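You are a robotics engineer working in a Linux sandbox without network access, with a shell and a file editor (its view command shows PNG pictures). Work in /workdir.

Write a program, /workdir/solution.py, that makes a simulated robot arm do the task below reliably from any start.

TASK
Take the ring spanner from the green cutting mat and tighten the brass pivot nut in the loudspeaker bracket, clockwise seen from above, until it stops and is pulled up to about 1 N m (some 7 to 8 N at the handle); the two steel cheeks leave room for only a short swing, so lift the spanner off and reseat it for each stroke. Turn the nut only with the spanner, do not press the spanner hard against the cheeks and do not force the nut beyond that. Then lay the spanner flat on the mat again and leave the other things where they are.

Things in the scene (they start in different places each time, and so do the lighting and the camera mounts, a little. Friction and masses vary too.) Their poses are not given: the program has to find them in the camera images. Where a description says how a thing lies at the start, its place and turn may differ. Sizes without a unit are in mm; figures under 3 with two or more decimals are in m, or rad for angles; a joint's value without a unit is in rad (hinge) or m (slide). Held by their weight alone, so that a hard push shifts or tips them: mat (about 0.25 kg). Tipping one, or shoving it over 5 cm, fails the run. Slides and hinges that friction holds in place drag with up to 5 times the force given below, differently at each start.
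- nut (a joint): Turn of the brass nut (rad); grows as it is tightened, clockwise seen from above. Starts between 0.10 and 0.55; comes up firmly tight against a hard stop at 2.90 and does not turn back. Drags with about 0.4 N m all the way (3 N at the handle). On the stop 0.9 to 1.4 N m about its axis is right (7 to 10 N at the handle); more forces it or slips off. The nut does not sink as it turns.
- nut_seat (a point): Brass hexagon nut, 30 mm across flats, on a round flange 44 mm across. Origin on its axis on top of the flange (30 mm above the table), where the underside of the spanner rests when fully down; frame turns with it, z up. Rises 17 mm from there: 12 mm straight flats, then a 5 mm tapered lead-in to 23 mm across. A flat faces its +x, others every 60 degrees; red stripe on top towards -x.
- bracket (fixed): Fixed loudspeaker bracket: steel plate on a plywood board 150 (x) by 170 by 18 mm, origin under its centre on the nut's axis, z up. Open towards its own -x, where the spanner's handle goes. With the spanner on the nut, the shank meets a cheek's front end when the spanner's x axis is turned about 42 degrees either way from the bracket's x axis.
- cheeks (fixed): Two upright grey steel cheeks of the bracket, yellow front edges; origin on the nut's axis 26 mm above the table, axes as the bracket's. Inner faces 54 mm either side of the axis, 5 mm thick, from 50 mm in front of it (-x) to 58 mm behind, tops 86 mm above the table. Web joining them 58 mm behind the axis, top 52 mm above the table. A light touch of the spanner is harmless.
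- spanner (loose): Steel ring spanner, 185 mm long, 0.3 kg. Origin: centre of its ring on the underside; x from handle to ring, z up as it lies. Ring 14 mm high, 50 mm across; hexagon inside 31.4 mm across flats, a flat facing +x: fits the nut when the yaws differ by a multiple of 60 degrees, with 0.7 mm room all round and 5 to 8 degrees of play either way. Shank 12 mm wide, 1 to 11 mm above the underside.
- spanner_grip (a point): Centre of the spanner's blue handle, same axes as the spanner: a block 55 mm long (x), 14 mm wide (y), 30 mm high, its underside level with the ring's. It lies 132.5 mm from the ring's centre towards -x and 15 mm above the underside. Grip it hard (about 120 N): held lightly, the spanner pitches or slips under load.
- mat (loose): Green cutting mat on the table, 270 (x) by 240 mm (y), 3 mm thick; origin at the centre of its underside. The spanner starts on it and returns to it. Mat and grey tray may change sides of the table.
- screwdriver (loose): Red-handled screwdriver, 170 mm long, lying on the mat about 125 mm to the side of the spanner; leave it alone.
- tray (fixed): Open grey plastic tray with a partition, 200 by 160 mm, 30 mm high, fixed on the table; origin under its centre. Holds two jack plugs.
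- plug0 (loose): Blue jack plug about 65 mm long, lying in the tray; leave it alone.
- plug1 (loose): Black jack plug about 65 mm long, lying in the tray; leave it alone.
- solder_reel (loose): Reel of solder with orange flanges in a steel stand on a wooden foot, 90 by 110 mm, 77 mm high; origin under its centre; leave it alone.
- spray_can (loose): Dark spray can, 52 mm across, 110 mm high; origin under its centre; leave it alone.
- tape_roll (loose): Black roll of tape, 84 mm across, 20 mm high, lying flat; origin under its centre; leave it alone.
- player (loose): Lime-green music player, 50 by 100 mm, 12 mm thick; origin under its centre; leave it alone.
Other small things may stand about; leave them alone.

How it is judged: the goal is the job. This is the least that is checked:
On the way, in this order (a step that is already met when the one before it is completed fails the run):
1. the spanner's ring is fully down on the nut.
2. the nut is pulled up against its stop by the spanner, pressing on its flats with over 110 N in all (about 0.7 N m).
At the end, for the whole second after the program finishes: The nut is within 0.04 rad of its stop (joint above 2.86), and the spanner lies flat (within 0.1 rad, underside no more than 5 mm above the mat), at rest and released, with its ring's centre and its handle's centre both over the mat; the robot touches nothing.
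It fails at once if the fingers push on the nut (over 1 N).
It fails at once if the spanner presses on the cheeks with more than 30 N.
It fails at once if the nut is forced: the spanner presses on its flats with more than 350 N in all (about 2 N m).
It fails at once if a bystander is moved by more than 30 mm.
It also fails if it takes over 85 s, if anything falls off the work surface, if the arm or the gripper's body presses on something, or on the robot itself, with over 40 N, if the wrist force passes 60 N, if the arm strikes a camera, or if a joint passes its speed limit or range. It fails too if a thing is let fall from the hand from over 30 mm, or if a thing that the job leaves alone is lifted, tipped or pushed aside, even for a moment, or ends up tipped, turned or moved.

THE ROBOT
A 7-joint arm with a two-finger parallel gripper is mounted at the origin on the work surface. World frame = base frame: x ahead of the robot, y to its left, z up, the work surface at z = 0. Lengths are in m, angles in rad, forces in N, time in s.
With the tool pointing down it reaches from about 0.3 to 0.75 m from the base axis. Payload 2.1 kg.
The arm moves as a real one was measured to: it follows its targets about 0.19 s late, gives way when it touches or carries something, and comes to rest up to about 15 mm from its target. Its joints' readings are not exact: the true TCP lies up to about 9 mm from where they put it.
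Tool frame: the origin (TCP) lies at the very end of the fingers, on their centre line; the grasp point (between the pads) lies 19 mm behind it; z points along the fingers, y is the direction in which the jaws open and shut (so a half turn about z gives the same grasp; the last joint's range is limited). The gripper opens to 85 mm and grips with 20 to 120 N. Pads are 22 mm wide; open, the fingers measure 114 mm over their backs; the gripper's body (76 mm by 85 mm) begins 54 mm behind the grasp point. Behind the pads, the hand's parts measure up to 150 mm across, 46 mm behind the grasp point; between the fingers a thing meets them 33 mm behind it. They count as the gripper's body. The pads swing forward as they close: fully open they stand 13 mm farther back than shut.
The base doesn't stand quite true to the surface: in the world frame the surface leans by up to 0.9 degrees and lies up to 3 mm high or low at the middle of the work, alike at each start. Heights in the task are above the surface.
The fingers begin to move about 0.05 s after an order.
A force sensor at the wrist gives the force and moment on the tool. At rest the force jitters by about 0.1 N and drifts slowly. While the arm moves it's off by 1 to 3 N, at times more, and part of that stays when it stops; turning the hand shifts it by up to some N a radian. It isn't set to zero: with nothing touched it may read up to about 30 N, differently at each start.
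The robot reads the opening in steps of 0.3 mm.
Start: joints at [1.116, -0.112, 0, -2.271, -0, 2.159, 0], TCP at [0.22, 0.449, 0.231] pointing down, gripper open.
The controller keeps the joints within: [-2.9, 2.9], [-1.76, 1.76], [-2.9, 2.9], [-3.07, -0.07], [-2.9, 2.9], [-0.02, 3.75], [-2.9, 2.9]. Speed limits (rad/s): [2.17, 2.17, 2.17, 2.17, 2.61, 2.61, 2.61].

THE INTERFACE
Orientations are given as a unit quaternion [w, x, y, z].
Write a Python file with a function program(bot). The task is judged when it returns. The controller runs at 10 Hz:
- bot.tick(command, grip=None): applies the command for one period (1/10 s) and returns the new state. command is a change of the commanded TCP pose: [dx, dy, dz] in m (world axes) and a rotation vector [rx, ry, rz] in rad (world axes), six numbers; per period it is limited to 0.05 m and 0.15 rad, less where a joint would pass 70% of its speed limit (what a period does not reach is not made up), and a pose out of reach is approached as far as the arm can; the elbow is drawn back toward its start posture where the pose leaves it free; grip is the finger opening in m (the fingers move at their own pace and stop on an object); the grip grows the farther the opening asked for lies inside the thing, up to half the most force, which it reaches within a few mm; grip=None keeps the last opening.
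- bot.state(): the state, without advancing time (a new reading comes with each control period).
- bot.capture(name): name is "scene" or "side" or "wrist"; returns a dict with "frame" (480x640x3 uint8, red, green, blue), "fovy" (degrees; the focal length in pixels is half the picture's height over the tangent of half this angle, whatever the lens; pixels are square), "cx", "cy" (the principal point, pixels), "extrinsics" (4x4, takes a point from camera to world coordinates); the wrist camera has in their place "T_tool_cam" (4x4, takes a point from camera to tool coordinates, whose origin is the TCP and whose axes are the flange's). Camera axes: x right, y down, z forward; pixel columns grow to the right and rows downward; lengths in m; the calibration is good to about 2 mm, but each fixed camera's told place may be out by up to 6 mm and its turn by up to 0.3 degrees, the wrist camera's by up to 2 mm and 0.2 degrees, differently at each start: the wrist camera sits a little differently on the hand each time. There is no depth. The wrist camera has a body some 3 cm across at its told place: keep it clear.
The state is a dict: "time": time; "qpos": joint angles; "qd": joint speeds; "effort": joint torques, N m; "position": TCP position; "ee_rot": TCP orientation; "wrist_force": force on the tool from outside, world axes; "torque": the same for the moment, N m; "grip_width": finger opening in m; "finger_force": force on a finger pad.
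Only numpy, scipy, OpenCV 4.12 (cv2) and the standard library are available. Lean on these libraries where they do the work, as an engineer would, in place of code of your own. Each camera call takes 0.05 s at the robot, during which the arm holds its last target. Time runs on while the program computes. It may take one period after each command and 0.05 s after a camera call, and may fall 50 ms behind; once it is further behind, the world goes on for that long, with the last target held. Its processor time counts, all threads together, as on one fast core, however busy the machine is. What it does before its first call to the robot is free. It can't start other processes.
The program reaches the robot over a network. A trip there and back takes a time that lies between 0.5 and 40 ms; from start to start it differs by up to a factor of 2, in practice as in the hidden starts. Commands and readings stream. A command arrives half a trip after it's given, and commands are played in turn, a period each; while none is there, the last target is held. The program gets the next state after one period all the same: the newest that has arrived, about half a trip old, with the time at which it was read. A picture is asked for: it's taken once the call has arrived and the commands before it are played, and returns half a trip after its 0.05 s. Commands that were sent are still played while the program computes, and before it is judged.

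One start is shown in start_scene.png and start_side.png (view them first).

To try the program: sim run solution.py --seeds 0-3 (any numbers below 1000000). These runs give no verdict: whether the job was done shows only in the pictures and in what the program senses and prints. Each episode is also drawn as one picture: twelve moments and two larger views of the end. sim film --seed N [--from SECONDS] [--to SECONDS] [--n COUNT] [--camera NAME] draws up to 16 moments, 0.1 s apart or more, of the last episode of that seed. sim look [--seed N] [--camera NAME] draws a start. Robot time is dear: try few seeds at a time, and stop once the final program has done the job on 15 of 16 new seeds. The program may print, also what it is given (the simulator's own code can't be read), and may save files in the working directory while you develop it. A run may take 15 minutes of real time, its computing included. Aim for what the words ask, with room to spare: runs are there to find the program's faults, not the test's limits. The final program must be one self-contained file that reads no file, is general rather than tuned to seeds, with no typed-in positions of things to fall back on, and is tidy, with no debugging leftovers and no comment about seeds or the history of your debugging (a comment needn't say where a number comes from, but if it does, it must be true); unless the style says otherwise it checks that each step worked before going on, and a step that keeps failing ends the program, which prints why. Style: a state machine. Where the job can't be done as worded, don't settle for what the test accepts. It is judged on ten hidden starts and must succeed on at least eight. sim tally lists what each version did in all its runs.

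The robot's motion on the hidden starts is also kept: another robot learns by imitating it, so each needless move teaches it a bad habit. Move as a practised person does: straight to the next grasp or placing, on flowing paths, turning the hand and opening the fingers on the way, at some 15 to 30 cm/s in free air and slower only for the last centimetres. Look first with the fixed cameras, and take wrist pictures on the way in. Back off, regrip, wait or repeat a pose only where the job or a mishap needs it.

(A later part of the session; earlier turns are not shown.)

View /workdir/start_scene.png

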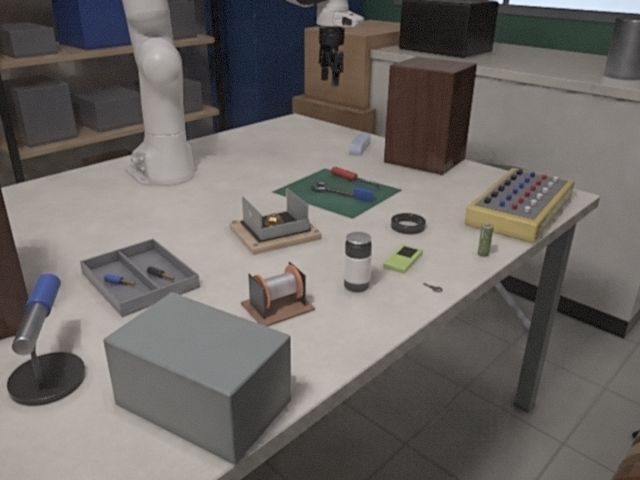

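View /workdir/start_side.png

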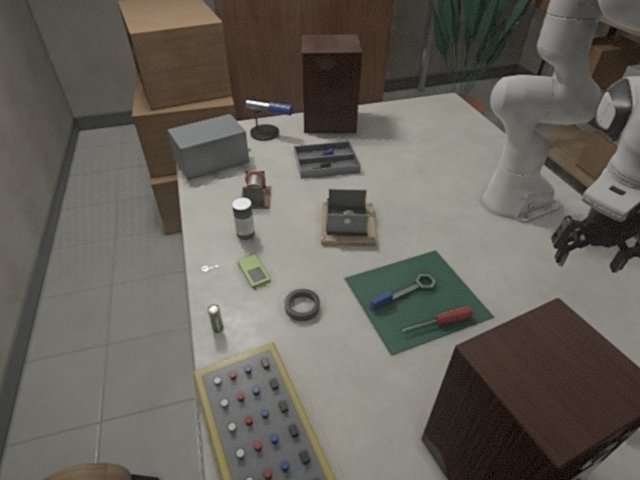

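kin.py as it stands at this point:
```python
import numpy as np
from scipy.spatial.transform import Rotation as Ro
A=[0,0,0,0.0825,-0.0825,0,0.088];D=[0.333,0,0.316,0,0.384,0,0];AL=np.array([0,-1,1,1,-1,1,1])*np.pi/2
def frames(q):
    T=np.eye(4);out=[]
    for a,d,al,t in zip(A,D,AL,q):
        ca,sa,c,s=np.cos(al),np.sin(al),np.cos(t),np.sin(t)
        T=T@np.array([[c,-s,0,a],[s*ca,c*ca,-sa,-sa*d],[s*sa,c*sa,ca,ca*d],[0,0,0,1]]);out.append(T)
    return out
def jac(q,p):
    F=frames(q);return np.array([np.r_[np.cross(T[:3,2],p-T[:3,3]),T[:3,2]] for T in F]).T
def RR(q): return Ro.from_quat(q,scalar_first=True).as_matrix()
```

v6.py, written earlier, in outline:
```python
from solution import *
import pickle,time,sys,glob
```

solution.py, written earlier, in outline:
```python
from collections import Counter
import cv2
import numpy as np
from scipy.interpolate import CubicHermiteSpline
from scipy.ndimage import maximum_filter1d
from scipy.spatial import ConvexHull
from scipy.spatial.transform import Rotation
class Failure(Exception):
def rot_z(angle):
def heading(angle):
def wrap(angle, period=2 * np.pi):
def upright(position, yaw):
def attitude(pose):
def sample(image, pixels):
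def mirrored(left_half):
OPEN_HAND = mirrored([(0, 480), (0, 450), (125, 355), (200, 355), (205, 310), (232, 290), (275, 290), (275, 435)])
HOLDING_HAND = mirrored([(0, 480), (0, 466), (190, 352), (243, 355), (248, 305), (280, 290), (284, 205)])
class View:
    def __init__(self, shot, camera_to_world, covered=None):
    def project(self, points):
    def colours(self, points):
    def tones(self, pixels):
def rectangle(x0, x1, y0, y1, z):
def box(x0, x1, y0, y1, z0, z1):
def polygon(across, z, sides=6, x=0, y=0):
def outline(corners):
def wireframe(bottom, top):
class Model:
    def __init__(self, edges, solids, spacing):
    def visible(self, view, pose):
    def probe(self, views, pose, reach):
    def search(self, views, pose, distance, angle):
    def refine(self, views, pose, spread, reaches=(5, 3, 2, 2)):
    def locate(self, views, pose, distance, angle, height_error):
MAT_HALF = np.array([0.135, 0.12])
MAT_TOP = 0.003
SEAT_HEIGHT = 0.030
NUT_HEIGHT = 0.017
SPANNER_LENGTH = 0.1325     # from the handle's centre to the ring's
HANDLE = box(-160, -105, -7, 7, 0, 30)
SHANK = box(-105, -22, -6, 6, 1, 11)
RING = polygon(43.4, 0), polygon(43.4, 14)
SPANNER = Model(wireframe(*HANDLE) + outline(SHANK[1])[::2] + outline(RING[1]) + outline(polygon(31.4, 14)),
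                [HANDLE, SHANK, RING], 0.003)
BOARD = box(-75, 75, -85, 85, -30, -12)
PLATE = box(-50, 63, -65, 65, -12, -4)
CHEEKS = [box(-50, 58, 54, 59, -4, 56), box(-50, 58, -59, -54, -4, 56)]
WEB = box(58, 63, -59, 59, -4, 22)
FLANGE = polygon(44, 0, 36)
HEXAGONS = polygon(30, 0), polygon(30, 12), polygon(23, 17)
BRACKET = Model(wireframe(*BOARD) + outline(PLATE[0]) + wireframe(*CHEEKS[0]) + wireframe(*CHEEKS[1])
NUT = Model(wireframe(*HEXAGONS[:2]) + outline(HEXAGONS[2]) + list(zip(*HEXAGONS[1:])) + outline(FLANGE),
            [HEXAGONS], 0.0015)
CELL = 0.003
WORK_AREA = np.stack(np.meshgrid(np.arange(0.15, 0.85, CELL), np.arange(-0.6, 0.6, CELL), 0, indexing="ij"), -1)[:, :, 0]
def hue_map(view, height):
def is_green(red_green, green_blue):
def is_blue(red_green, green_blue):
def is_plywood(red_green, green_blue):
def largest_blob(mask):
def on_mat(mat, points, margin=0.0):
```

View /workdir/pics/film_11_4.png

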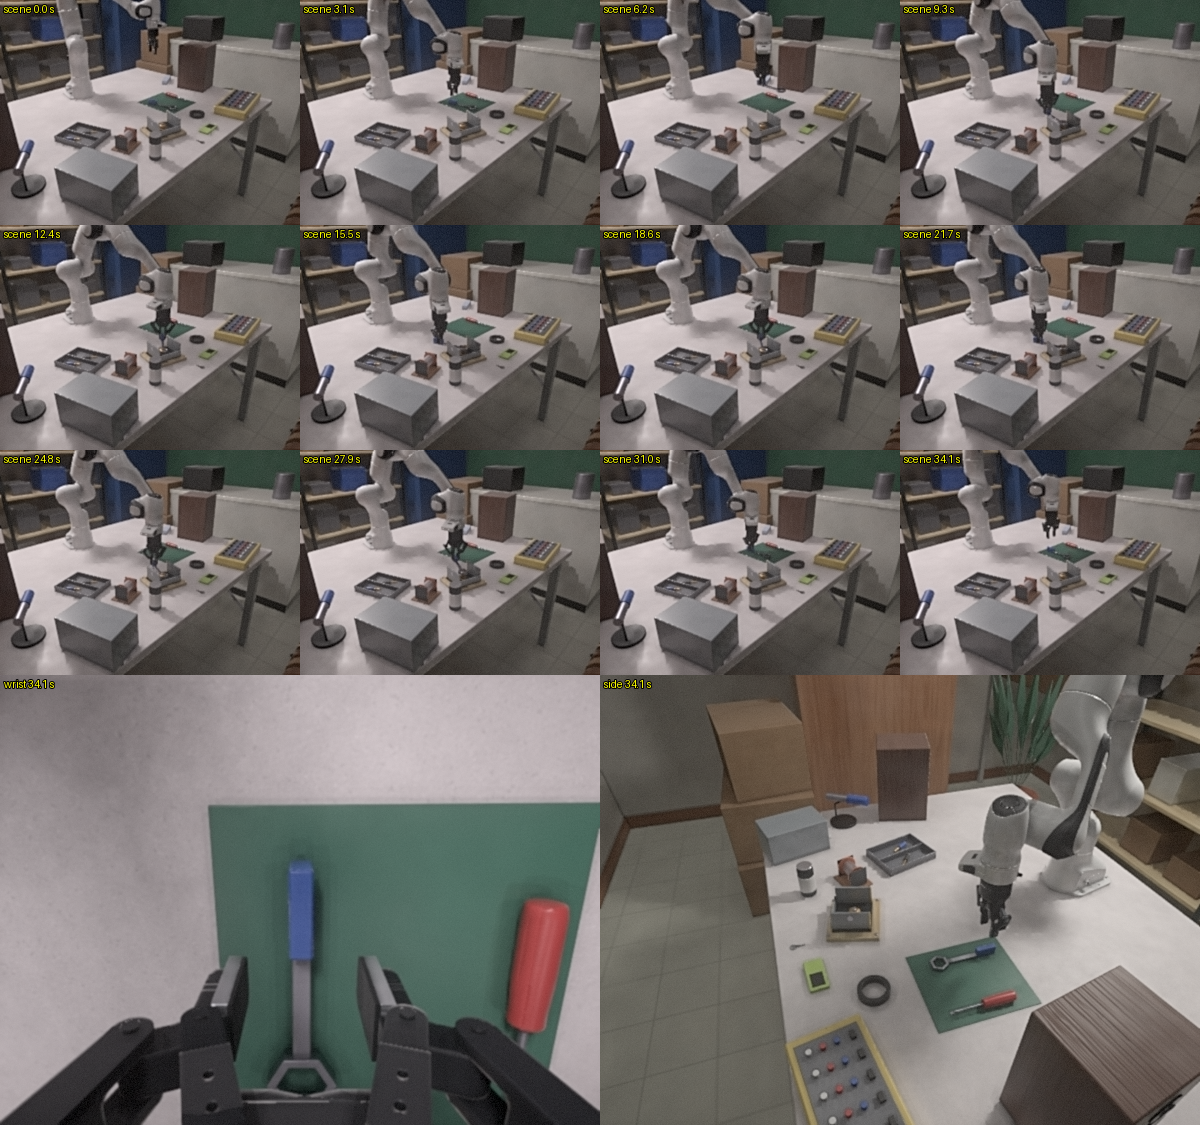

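```bash
cd /workdir; cat > fb.py <<'E'
import numpy as np,pickle,sys
from solution import *
from kin import RR
np.set_printoptions(precision=2,suppress=True,linewidth=220)
log,pics=pickle.load(open(f'd/{sys.argv[1]}.pkl','rb'))
t=np.array([s['time'] for s in log]);P=np.array([s['position'] for s in log]);R=np.array([RR(s['ee_rot']) for s in log]);F=np.array([s['wrist_force'] for s in log]);T=np.array([s['torque'] for s in log]);tag=np.array([s['tag'] for s in log])
yaw=np.arctan2(R[:,1,0],R[:,0,0]);V=np.array([(jacobian(s['qpos'],s['position']-.1*r[:,2])@s['qd'])[:3] for s,r in zip(log,R)]);A=np.gradient(V,t,axis=0)
free=(P[:,2]>.06)
z=np.exp(1j*yaw);f=F[:,0]+1j*F[:,1];a=A[:,0]+1j*A[:,1];v=V[:,0]+1j*V[:,1]
for name,X,m in (('all',np.c_[z*0+1,z],free),('acc',np.c_[z*0+1,z,a,v],free),('swing',np.c_[z*0+1,z],free&np.isin(tag,['reseat','lower'])),('swingacc',np.c_[z*0+1,z,a],free&np.isin(tag,['reseat','lower']))):
    c=np.linalg.lstsq(X[m],f[m],rcond=None)[0];print(name,c,np.std((f-X@c)[m]))
    if name=='acc':c0=c;res=f-X@c
for g in np.split(np.arange(len(t)),np.where(tag[1:]!=tag[:-1])[0]+1):
    if free[g].any():print(tag[g[0]],np.round(res[g][free[g]].mean(),2),end='; ')
tq=T[:,2]-np.median(T[free,2])-.125*((f-c0[0]-c0[1]*z)/z).imag
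m=np.isin(tag,['stroke']);print();print(tq[m])
E
python3 fb.py r230388_322
cat > ba.py <<'E'
from solution import *
from kin import RR,frames
import pickle
from scipy.optimize import least_squares
np.set_printoptions(precision=1,suppress=True,linewidth=200)
def tool(a):
    T=np.eye(4);T[:3,:3]=RR(a['ee_rot']);T[:3,3]=a['position'];return T
_,p1=pickle.load(open('d/ex1.pkl','rb'));_,p2=pickle.load(open('d/ex2.pkl','rb'))
for a,c in [p1[i][:2] for i in (2,3,4,7)]+[p2[i][1:3] for i in (2,3,4,5)]:
    v=View(c,tool(a)@c['T_tool_cam']);p,q=SPANNER.locate([v],upright([.584,.221,.006],.245),.006,.05,.01);print('sp',a['position']*1e3,p*1e3,round(q,2))
for a,c in [p1[i][:2] for i in (2,3,4,5)]+[p2[i][1:3] for i in range(8,17)]:
    v=View(c,tool(a)@c['T_tool_cam'],HOLDING_HAND if a['grip_width']<.02 else None);p,q=BRACKET.locate([v],upright([.72,-.031,.035],-.29),.006,.05,.004);print('br',a['position']*1e3,p*1e3,round(q,2))
E
python3 ba.py
```

```text
all [-3.29+1.46j -3.06+1.89j] 0.7880145512102623
acc [-3.19+1.62j -3.15+1.7j  -1.89-0.03j -0.15+0.14j] 0.6289880389198852
swing [-2.37+1.18j -4.11+1.93j] 0.6161423302559521
swingacc [-3.23+1.17j -3.21+2.11j -2.28-0.53j] 0.548738507653768
reach (0.05+0.17j); grasp (0.03+0.12j); carry (0.02-0.03j); lower (-0.03-0.01j); reseat (0.02+0.01j); lower (0.04-0.14j); reseat (-0.05-0.2j); lower (-0.19+0.09j); put_back (0.05-0.03j); release (-0.49-0.09j); 
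[ 0.03  0.04  0.09  0.11  0.22  0.83  0.76  0.85  0.76  0.8   0.92  0.87  0.83  0.84  0.84  0.79  0.78  0.78  0.64  0.14 -0.01  0.1   0.14  0.09  0.53  0.89  0.84  0.79  0.78  0.87  0.75  0.84  0.78  0.84  0.71  0.81
  0.77  0.91  0.92  0.93  0.8   0.8   0.77  0.8   0.78  0.78  0.62  0.2  -0.01  0.05  0.06  0.11  0.44  0.82  0.83  0.83  0.84  0.88  0.92  0.83  0.75  0.74  0.78  0.76  0.76  0.74  0.76  0.76  0.81  0.85  0.85  0.84
  0.74  0.81  0.79  0.85  0.79  0.78  0.81  0.79  0.93  1.12  1.25  1.38  1.48  1.61  1.66  1.65  1.69  1.68  1.35  0.47]
sp [448.8  37.7 246.2] [584.  216.8   5.5 242.    0.2  -0.9] 0.83
sp [544.2  37.5 138.2] [581.3 217.1   5.5 251.6   0.6  -1.5] 0.83
sp [544.2 100.6 139. ] [583.6 218.3   5.8 251.9   1.1  -1. ] 0.76
sp [411.   36.3 147.5] [581.5 220.9   5.9 249.1   1.1  -1.2] 0.7
sp [442.8 201.5 148.4] [586.  223.7   7.9 245.   -0.5  -0.6] 0.91
sp [463.1 190.3  98.6] [585.2 223.1   7.1 242.8  -0.4   0.2] 0.81
sp [466.1 193.6  65.4] [585.  224.    6.9 244.1   0.2   0.6] 0.79
sp [464.2 194.2  13.1] [584.7 225.4   2.  246.5  -0.5  -0. ] 0.81
br [448.8  37.7 246.2] [ 722.1  -28.6   35.8 -281.3   -0.2   -0.3] 0.49
br [544.2  37.5 138.2] [ 720.3  -27.2   35.4 -270.3    0.1   -0.1] 0.37
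br [544.2 100.6 139. ] [ 723.7  -27.1   34.8 -264.3    1.    -0.4] 0.46
br [566.1 -42.1 138.2] [ 716.7  -28.3   34.9 -277.3   -1.3    0.2] 0.6
br [650.4 168.9 175.3] [ 723.4  -32.5   34.3 -288.3    0.3    0.3] 0.65
br [678.7  96.5 158.7] [ 720.5  -32.5   36.2 -294.1   -1.4   -0.3] 0.68
br [707.7  53.5 136.6] [ 718.7  -32.    36.4 -280.5   -1.9   -0.8] 0.57
br [686.7  -2.6 160.5] [ 717.9  -32.3   35.2 -278.4    0.1    0.5] 0.65
br [646.4   1.4 215.9] [ 718.3  -32.6   35.8 -284.8   -1.5    0.9] 0.72
br [601.3  18.4 156.5] [ 720.1  -28.8   34.7 -247.    -0.     0.1] 0.64
br [601.7  17.5 102.5] [ 720.4  -28.    34.2 -272.2   -0.    -0.2] 0.45
br [594.2 -40.7  99.7] [ 721.8  -30.1   35.1 -287.5   -0.     0.1] 0.42
br [622.2  57.8 100.9] [ 720.2  -27.7   35.  -269.9   -0.3    0.1] 0.37
```

```bash
cd /workdir; cat > ba.py <<'E'
from solution import *
from v6 import draw
from kin import RR,frames
import pickle
np.set_printoptions(precision=1,suppress=True,linewidth=200)
def tool(a):
    T=np.eye(4);T[:3,:3]=RR(a['ee_rot']);T[:3,3]=a['position'];return T
_,p1=pickle.load(open('d/ex1.pkl','rb'));_,p2=pickle.load(open('d/ex2.pkl','rb'));out=[]
for a,c in [p1[i][:2] for i in (2,5)]+[p2[i][1:3] for i in range(10,17)]:
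    v=View(c,tool(a)@c['T_tool_cam'],HOLDING_HAND if a['grip_width']<.02 else None);p,q=BRACKET.refine([v],upright([.72,-.0285,.035],-.28),[1e-6]*6);out.append(draw(v,BRACKET,p,2,160));print(a['qpos']*57.3,a['qd']*57.3)
cv2.imwrite('d/z.png',np.vstack([np.hstack(out[i:i+3]) for i in (0,3,6)]))
E
python3 ba.py
```

View /workdir/d/z.png

```text
[  21.   -17.1  -15.2 -138.5   -5.8  122.6    8.4] [-5.7  0.2  5.6  0.   1.4 -0.1  0.1]
[   4.3   11.7   -8.5 -122.5    1.6  134.5   28.1] [-2.8 -0.1  2.9  0.1 -0.1 -0.   0.5]
[  7.5  35.4  -4.2 -85.6   3.5 120.8  20. ] [ 3.4 -1.5  0.1  0.6  0.  -0.9  2.5]
[  2.8  29.7  -3.8 -91.2   2.4 120.5  16. ] [ 2.8  0.1  0.1 -2.  -2.7  0.2  2.8]
[  2.7  19.4  -2.9 -98.5   1.  117.5  17.6] [-1.8  7.2 -0.  -0.1  0.1  4.9  0. ]
[   3.2   15.1   -1.5 -114.4    0.5  130.    19.3] [-0.2 -3.5  0.   1.1 -0.  -1.2 -0. ]
[   2.7   20.2   -1.  -115.8    0.5  136.3   19.3] [-0.7 -4.4  0.5  2.  -0.  -2.8 -0. ]
[  -4.7   19.6    0.8 -117.    -0.4  136.7  -13.5] [-0.1  0.  -0.  -0.  -0.1 -0.1 -6.2]
[   7.4   23.8   -2.2 -110.2    1.1  134.1   44.7] [-0.1 -0.  -0.   0.2  0.2 -0.1  3.6]
```

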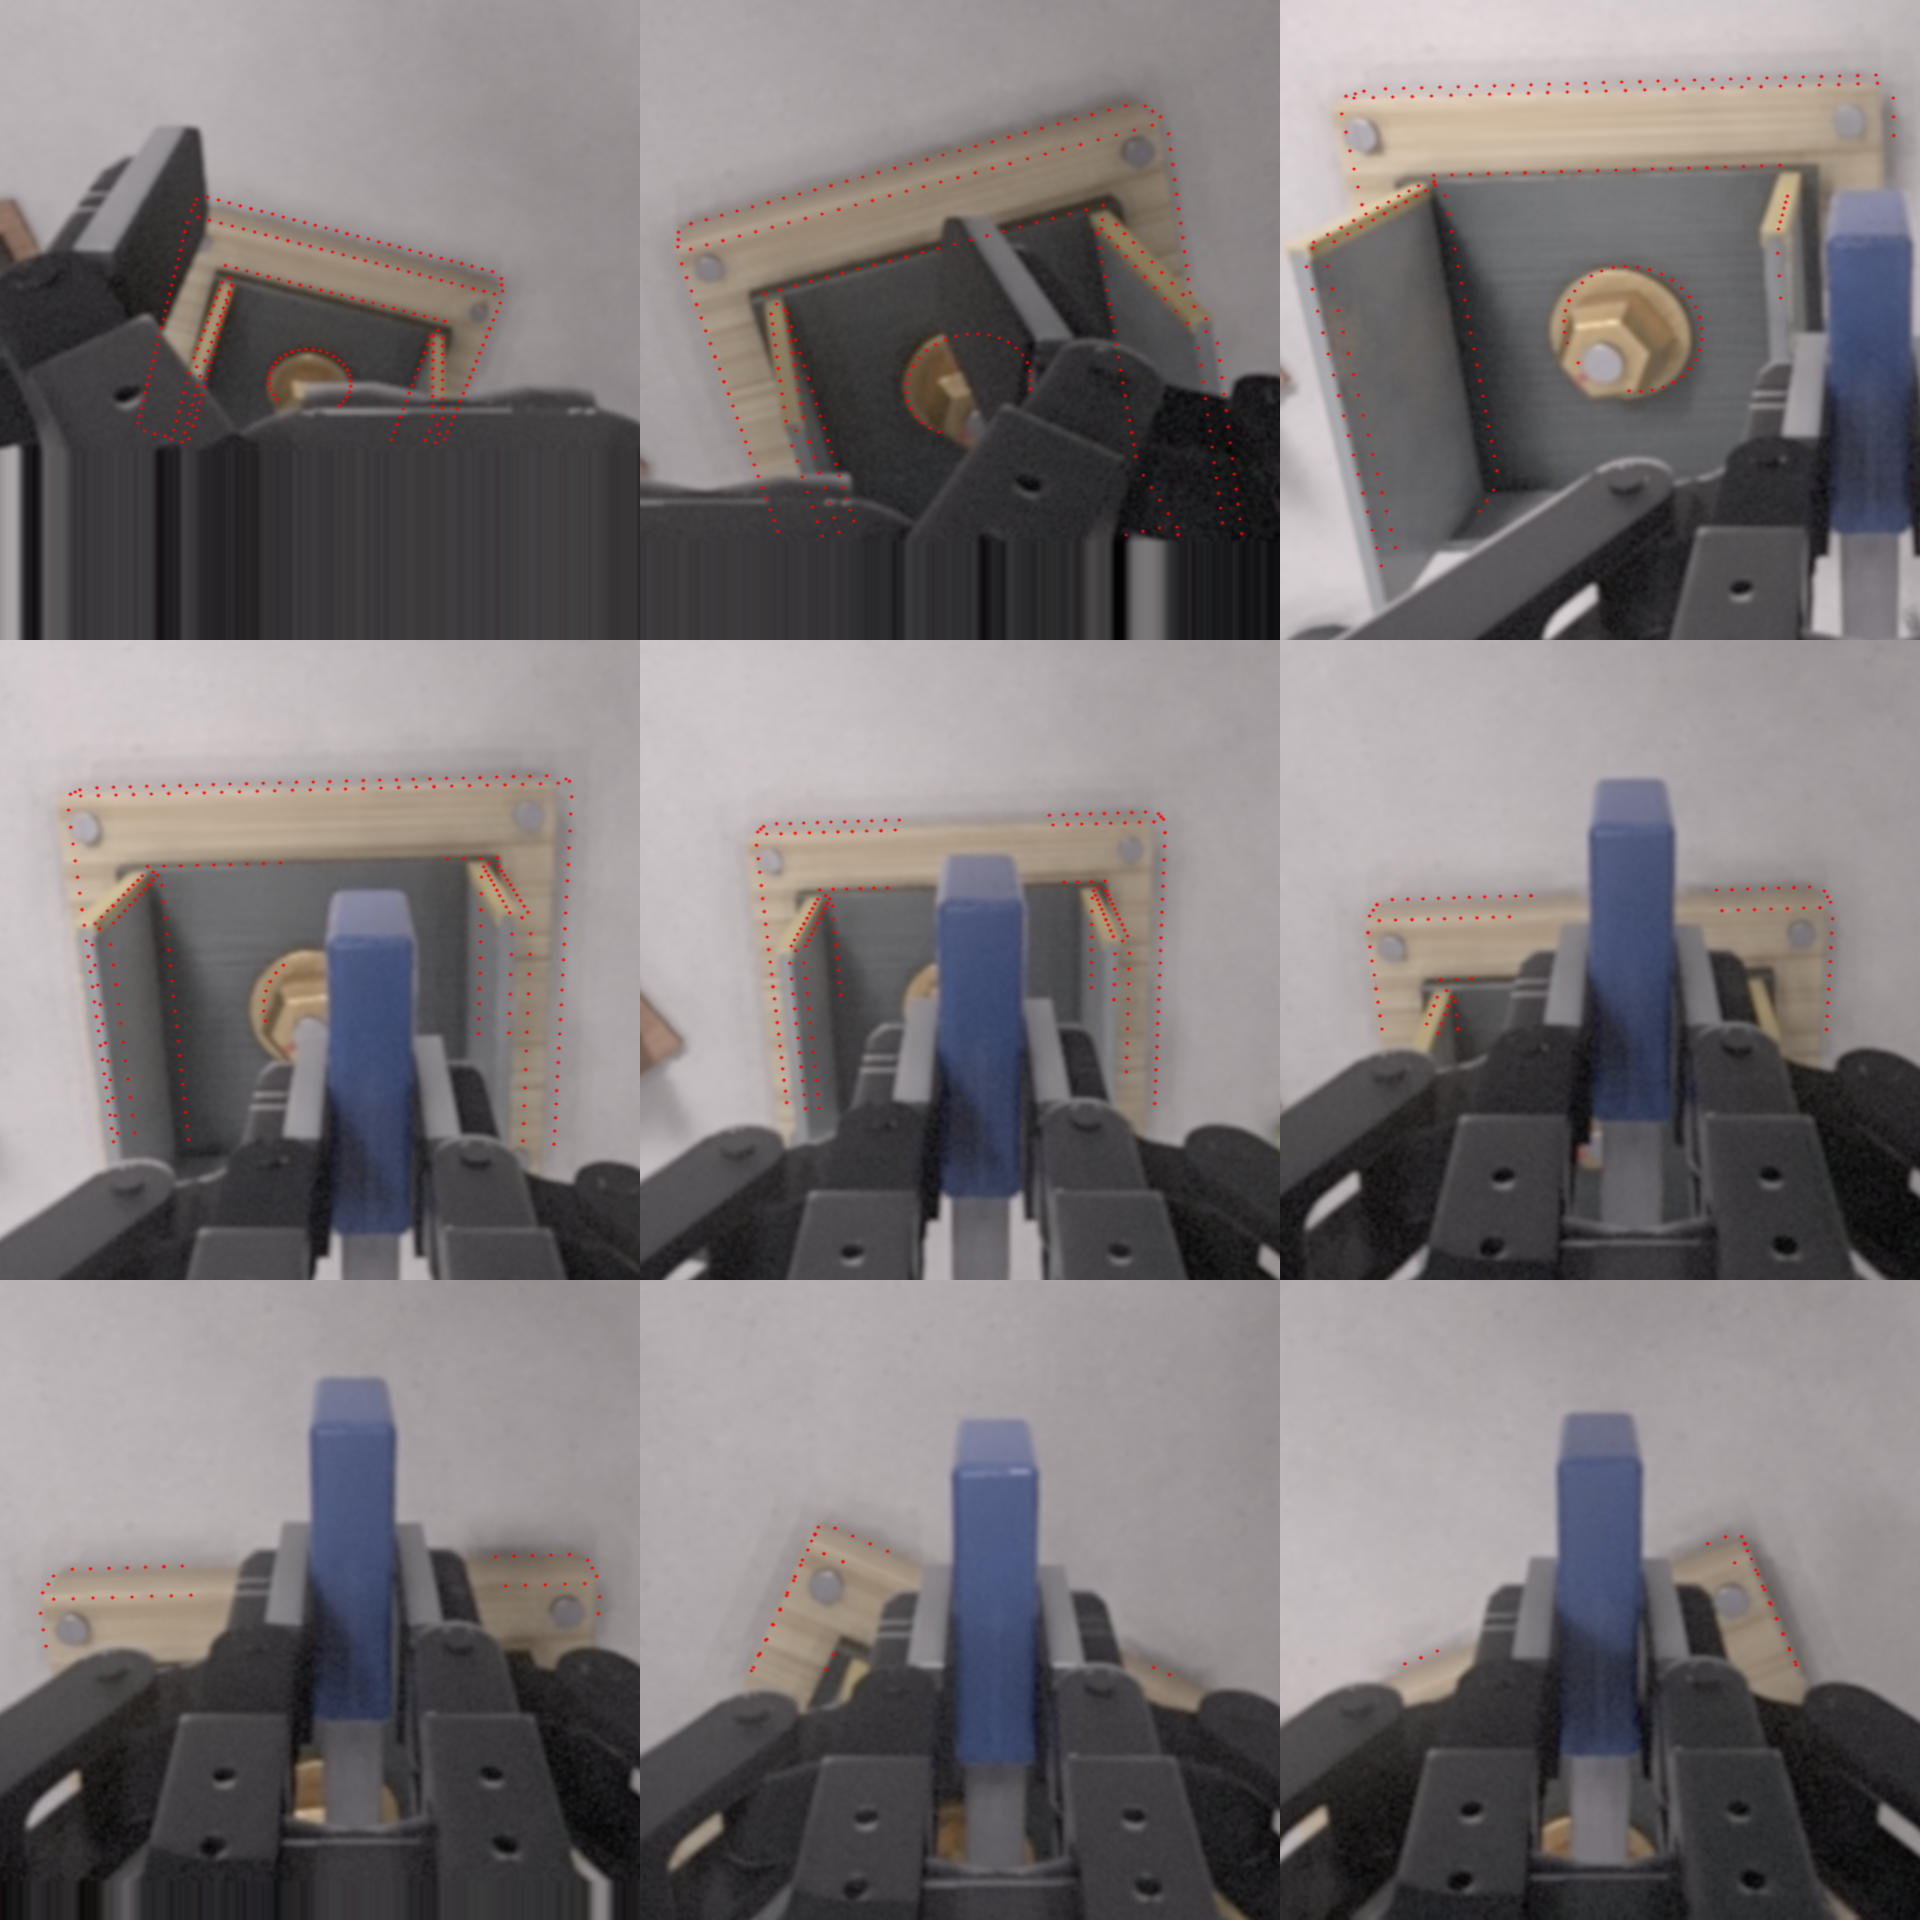

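```bash
cd /workdir; cat > ba.py <<'E'
from solution import *
from kin import RR,frames
import pickle
np.set_printoptions(precision=1,suppress=True,linewidth=200)
def tool(a):
    T=np.eye(4);T[:3,:3]=RR(a['ee_rot']);T[:3,3]=a['position'];return T
l1,p1=pickle.load(open('d/ex1.pkl','rb'));l2,p2=pickle.load(open('d/ex2.pkl','rb'))
def play(l,n,w=.003):
    s=np.zeros(7)
    for a,b in zip(l[:n-1],l[1:n]): s=np.clip(s+(b['qpos']-a['qpos'])/w,-1,1)
    return s
for a,c,s in [(*p1[i][:2],play(l1,p1[i][3])) for i in (2,3,4,7)]+[(*p2[i][1:3],play(l2,p2[i][4])) for i in (2,3,4)]:
    v=View(c,tool(a)@c['T_tool_cam']);p,q=SPANNER.locate([v],upright([.584,.221,.006],.245),.006,.05,.01);print('sp',p[:4]*1e3,s,a['effort'])
for a,c,s in [(*p1[i][:2],play(l1,p1[i][3])) for i in (2,3,4,5)]+[(*p2[i][1:3],play(l2,p2[i][4])) for i in range(8,17)]:
    v=View(c,tool(a)@c['T_tool_cam'],HOLDING_HAND if a['grip_width']<.02 else None);p,q=BRACKET.locate([v],upright([.72,-.031,.035],-.28),.006,.05,.004);print('br',p[:4]*1e3,s,a['effort'])
E
python3 ba.py
```

```text
sp [584.  216.8   5.5 242. ] [-1.   1.   1.   1.  -0.2 -1.   1. ] [ -0.6 -19.8   2.5  24.1   1.5   1.9   0.3]
sp [581.3 217.1   5.5 251.6] [-1.  1.  1.  1.  1.  1. -1.] [ -0.5 -33.7   0.1  22.    1.2   2.8  -0.4]
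sp [583.6 218.3   5.8 251.9] [-1.  1.  1.  1.  1.  1. -1.] [ -0.4 -34.    0.8  22.1  -0.1   2.5  -0.4]
sp [581.5 220.9   5.9 249.1] [ 1. -1.  1. -1.  1.  1.  1.] [  0.7 -21.5  -1.2  19.9   1.2   3.    0.4]
sp [586.  223.7   7.9 245. ] [-1.  1. -1.  1.  1.  1.  1.] [  0.7 -26.6   0.7  21.2   1.3   3.    0.2]
sp [585.2 223.1   7.1 242.8] [-1.  1.  1.  1.  1.  1. -1.] [ -0.1 -29.8   0.5  20.2   1.3   3.   -0.4]
sp [585.  224.    6.9 244.1] [-1.   1.   1.  -0.1  1.   1.  -1. ] [ -0.4 -31.2   0.   17.2   1.3   2.9  -0.4]
br [ 722.1  -28.6   35.8 -281.3] [-1.   1.   1.   1.  -0.2 -1.   1. ] [ -0.6 -19.8   2.5  24.1   1.5   1.9   0.3]
br [ 720.5  -27.2   35.2 -267.9] [-1.  1.  1.  1.  1.  1. -1.] [ -0.5 -33.7   0.1  22.    1.2   2.8  -0.4]
br [ 723.6  -26.9   35.5 -247.2] [-1.  1.  1.  1.  1.  1. -1.] [ -0.4 -34.    0.8  22.1  -0.1   2.5  -0.4]
br [ 716.8  -28.4   34.8 -278.8] [-1.  1.  1.  1.  1.  1.  1.] [ -0.7 -35.1  -0.2  22.3   1.1   2.1   0.4]
br [ 723.4  -32.5   34.3 -287.7] [-1.   1.   0.2  1.   1.  -1.   1. ] [ -0.7 -49.1  -0.2  25.7   1.3   2.3   0.4]
br [ 720.5  -32.5   36.2 -294.2] [1.  0.9 1.  1.  1.  1.  1. ] [ -1.6 -50.4  -2.3  25.4  -0.1   2.8   0.4]
br [ 718.8  -32.1   36.4 -281.1] [ 1.   0.8  1.   1.   0.4 -1.   0.4] [ -0.8 -54.   -1.5  25.8  -0.3   2.2   0.4]
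br [ 717.9  -32.3   35.2 -278.4] [ 1. -1.  1. -1. -1. -1.  1.] [ -1.5 -49.2  -1.7  24.5  -0.3   3.5   0.4]
br [ 718.3  -32.6   35.7 -285.1] [-0.2  1.   1.  -1.  -1.   1.   1. ] [ -0.7 -44.7  -0.3  25.9  -0.1   3.6  -0.1]
br [ 718.5  -29.1   34.6 -273. ] [ 0.8 -1.   1.  -0.2 -1.   0.4  1. ] [ -0.6 -40.1  -0.   23.5  -0.    2.   -0. ]
br [ 719.4  -26.3   34.5 -249.8] [-1. -1.  1.  1. -1. -1.  1.] [ -0.5 -43.1   0.8  22.7   1.1   2.1  -0.3]
br [ 719.1  -26.8   34.9 -244.3] [-1. -1.  1. -1. -1.  1. -1.] [ -0.7 -42.3   0.5  23.3  -0.2   2.5  -0.4]
br [ 720.2  -27.5   35.  -267.8] [ 0.7  1.  -1.   1.   1.  -1.   1. ] [  0.2 -43.7  -0.2  23.9   1.3   2.2   0.5]
```

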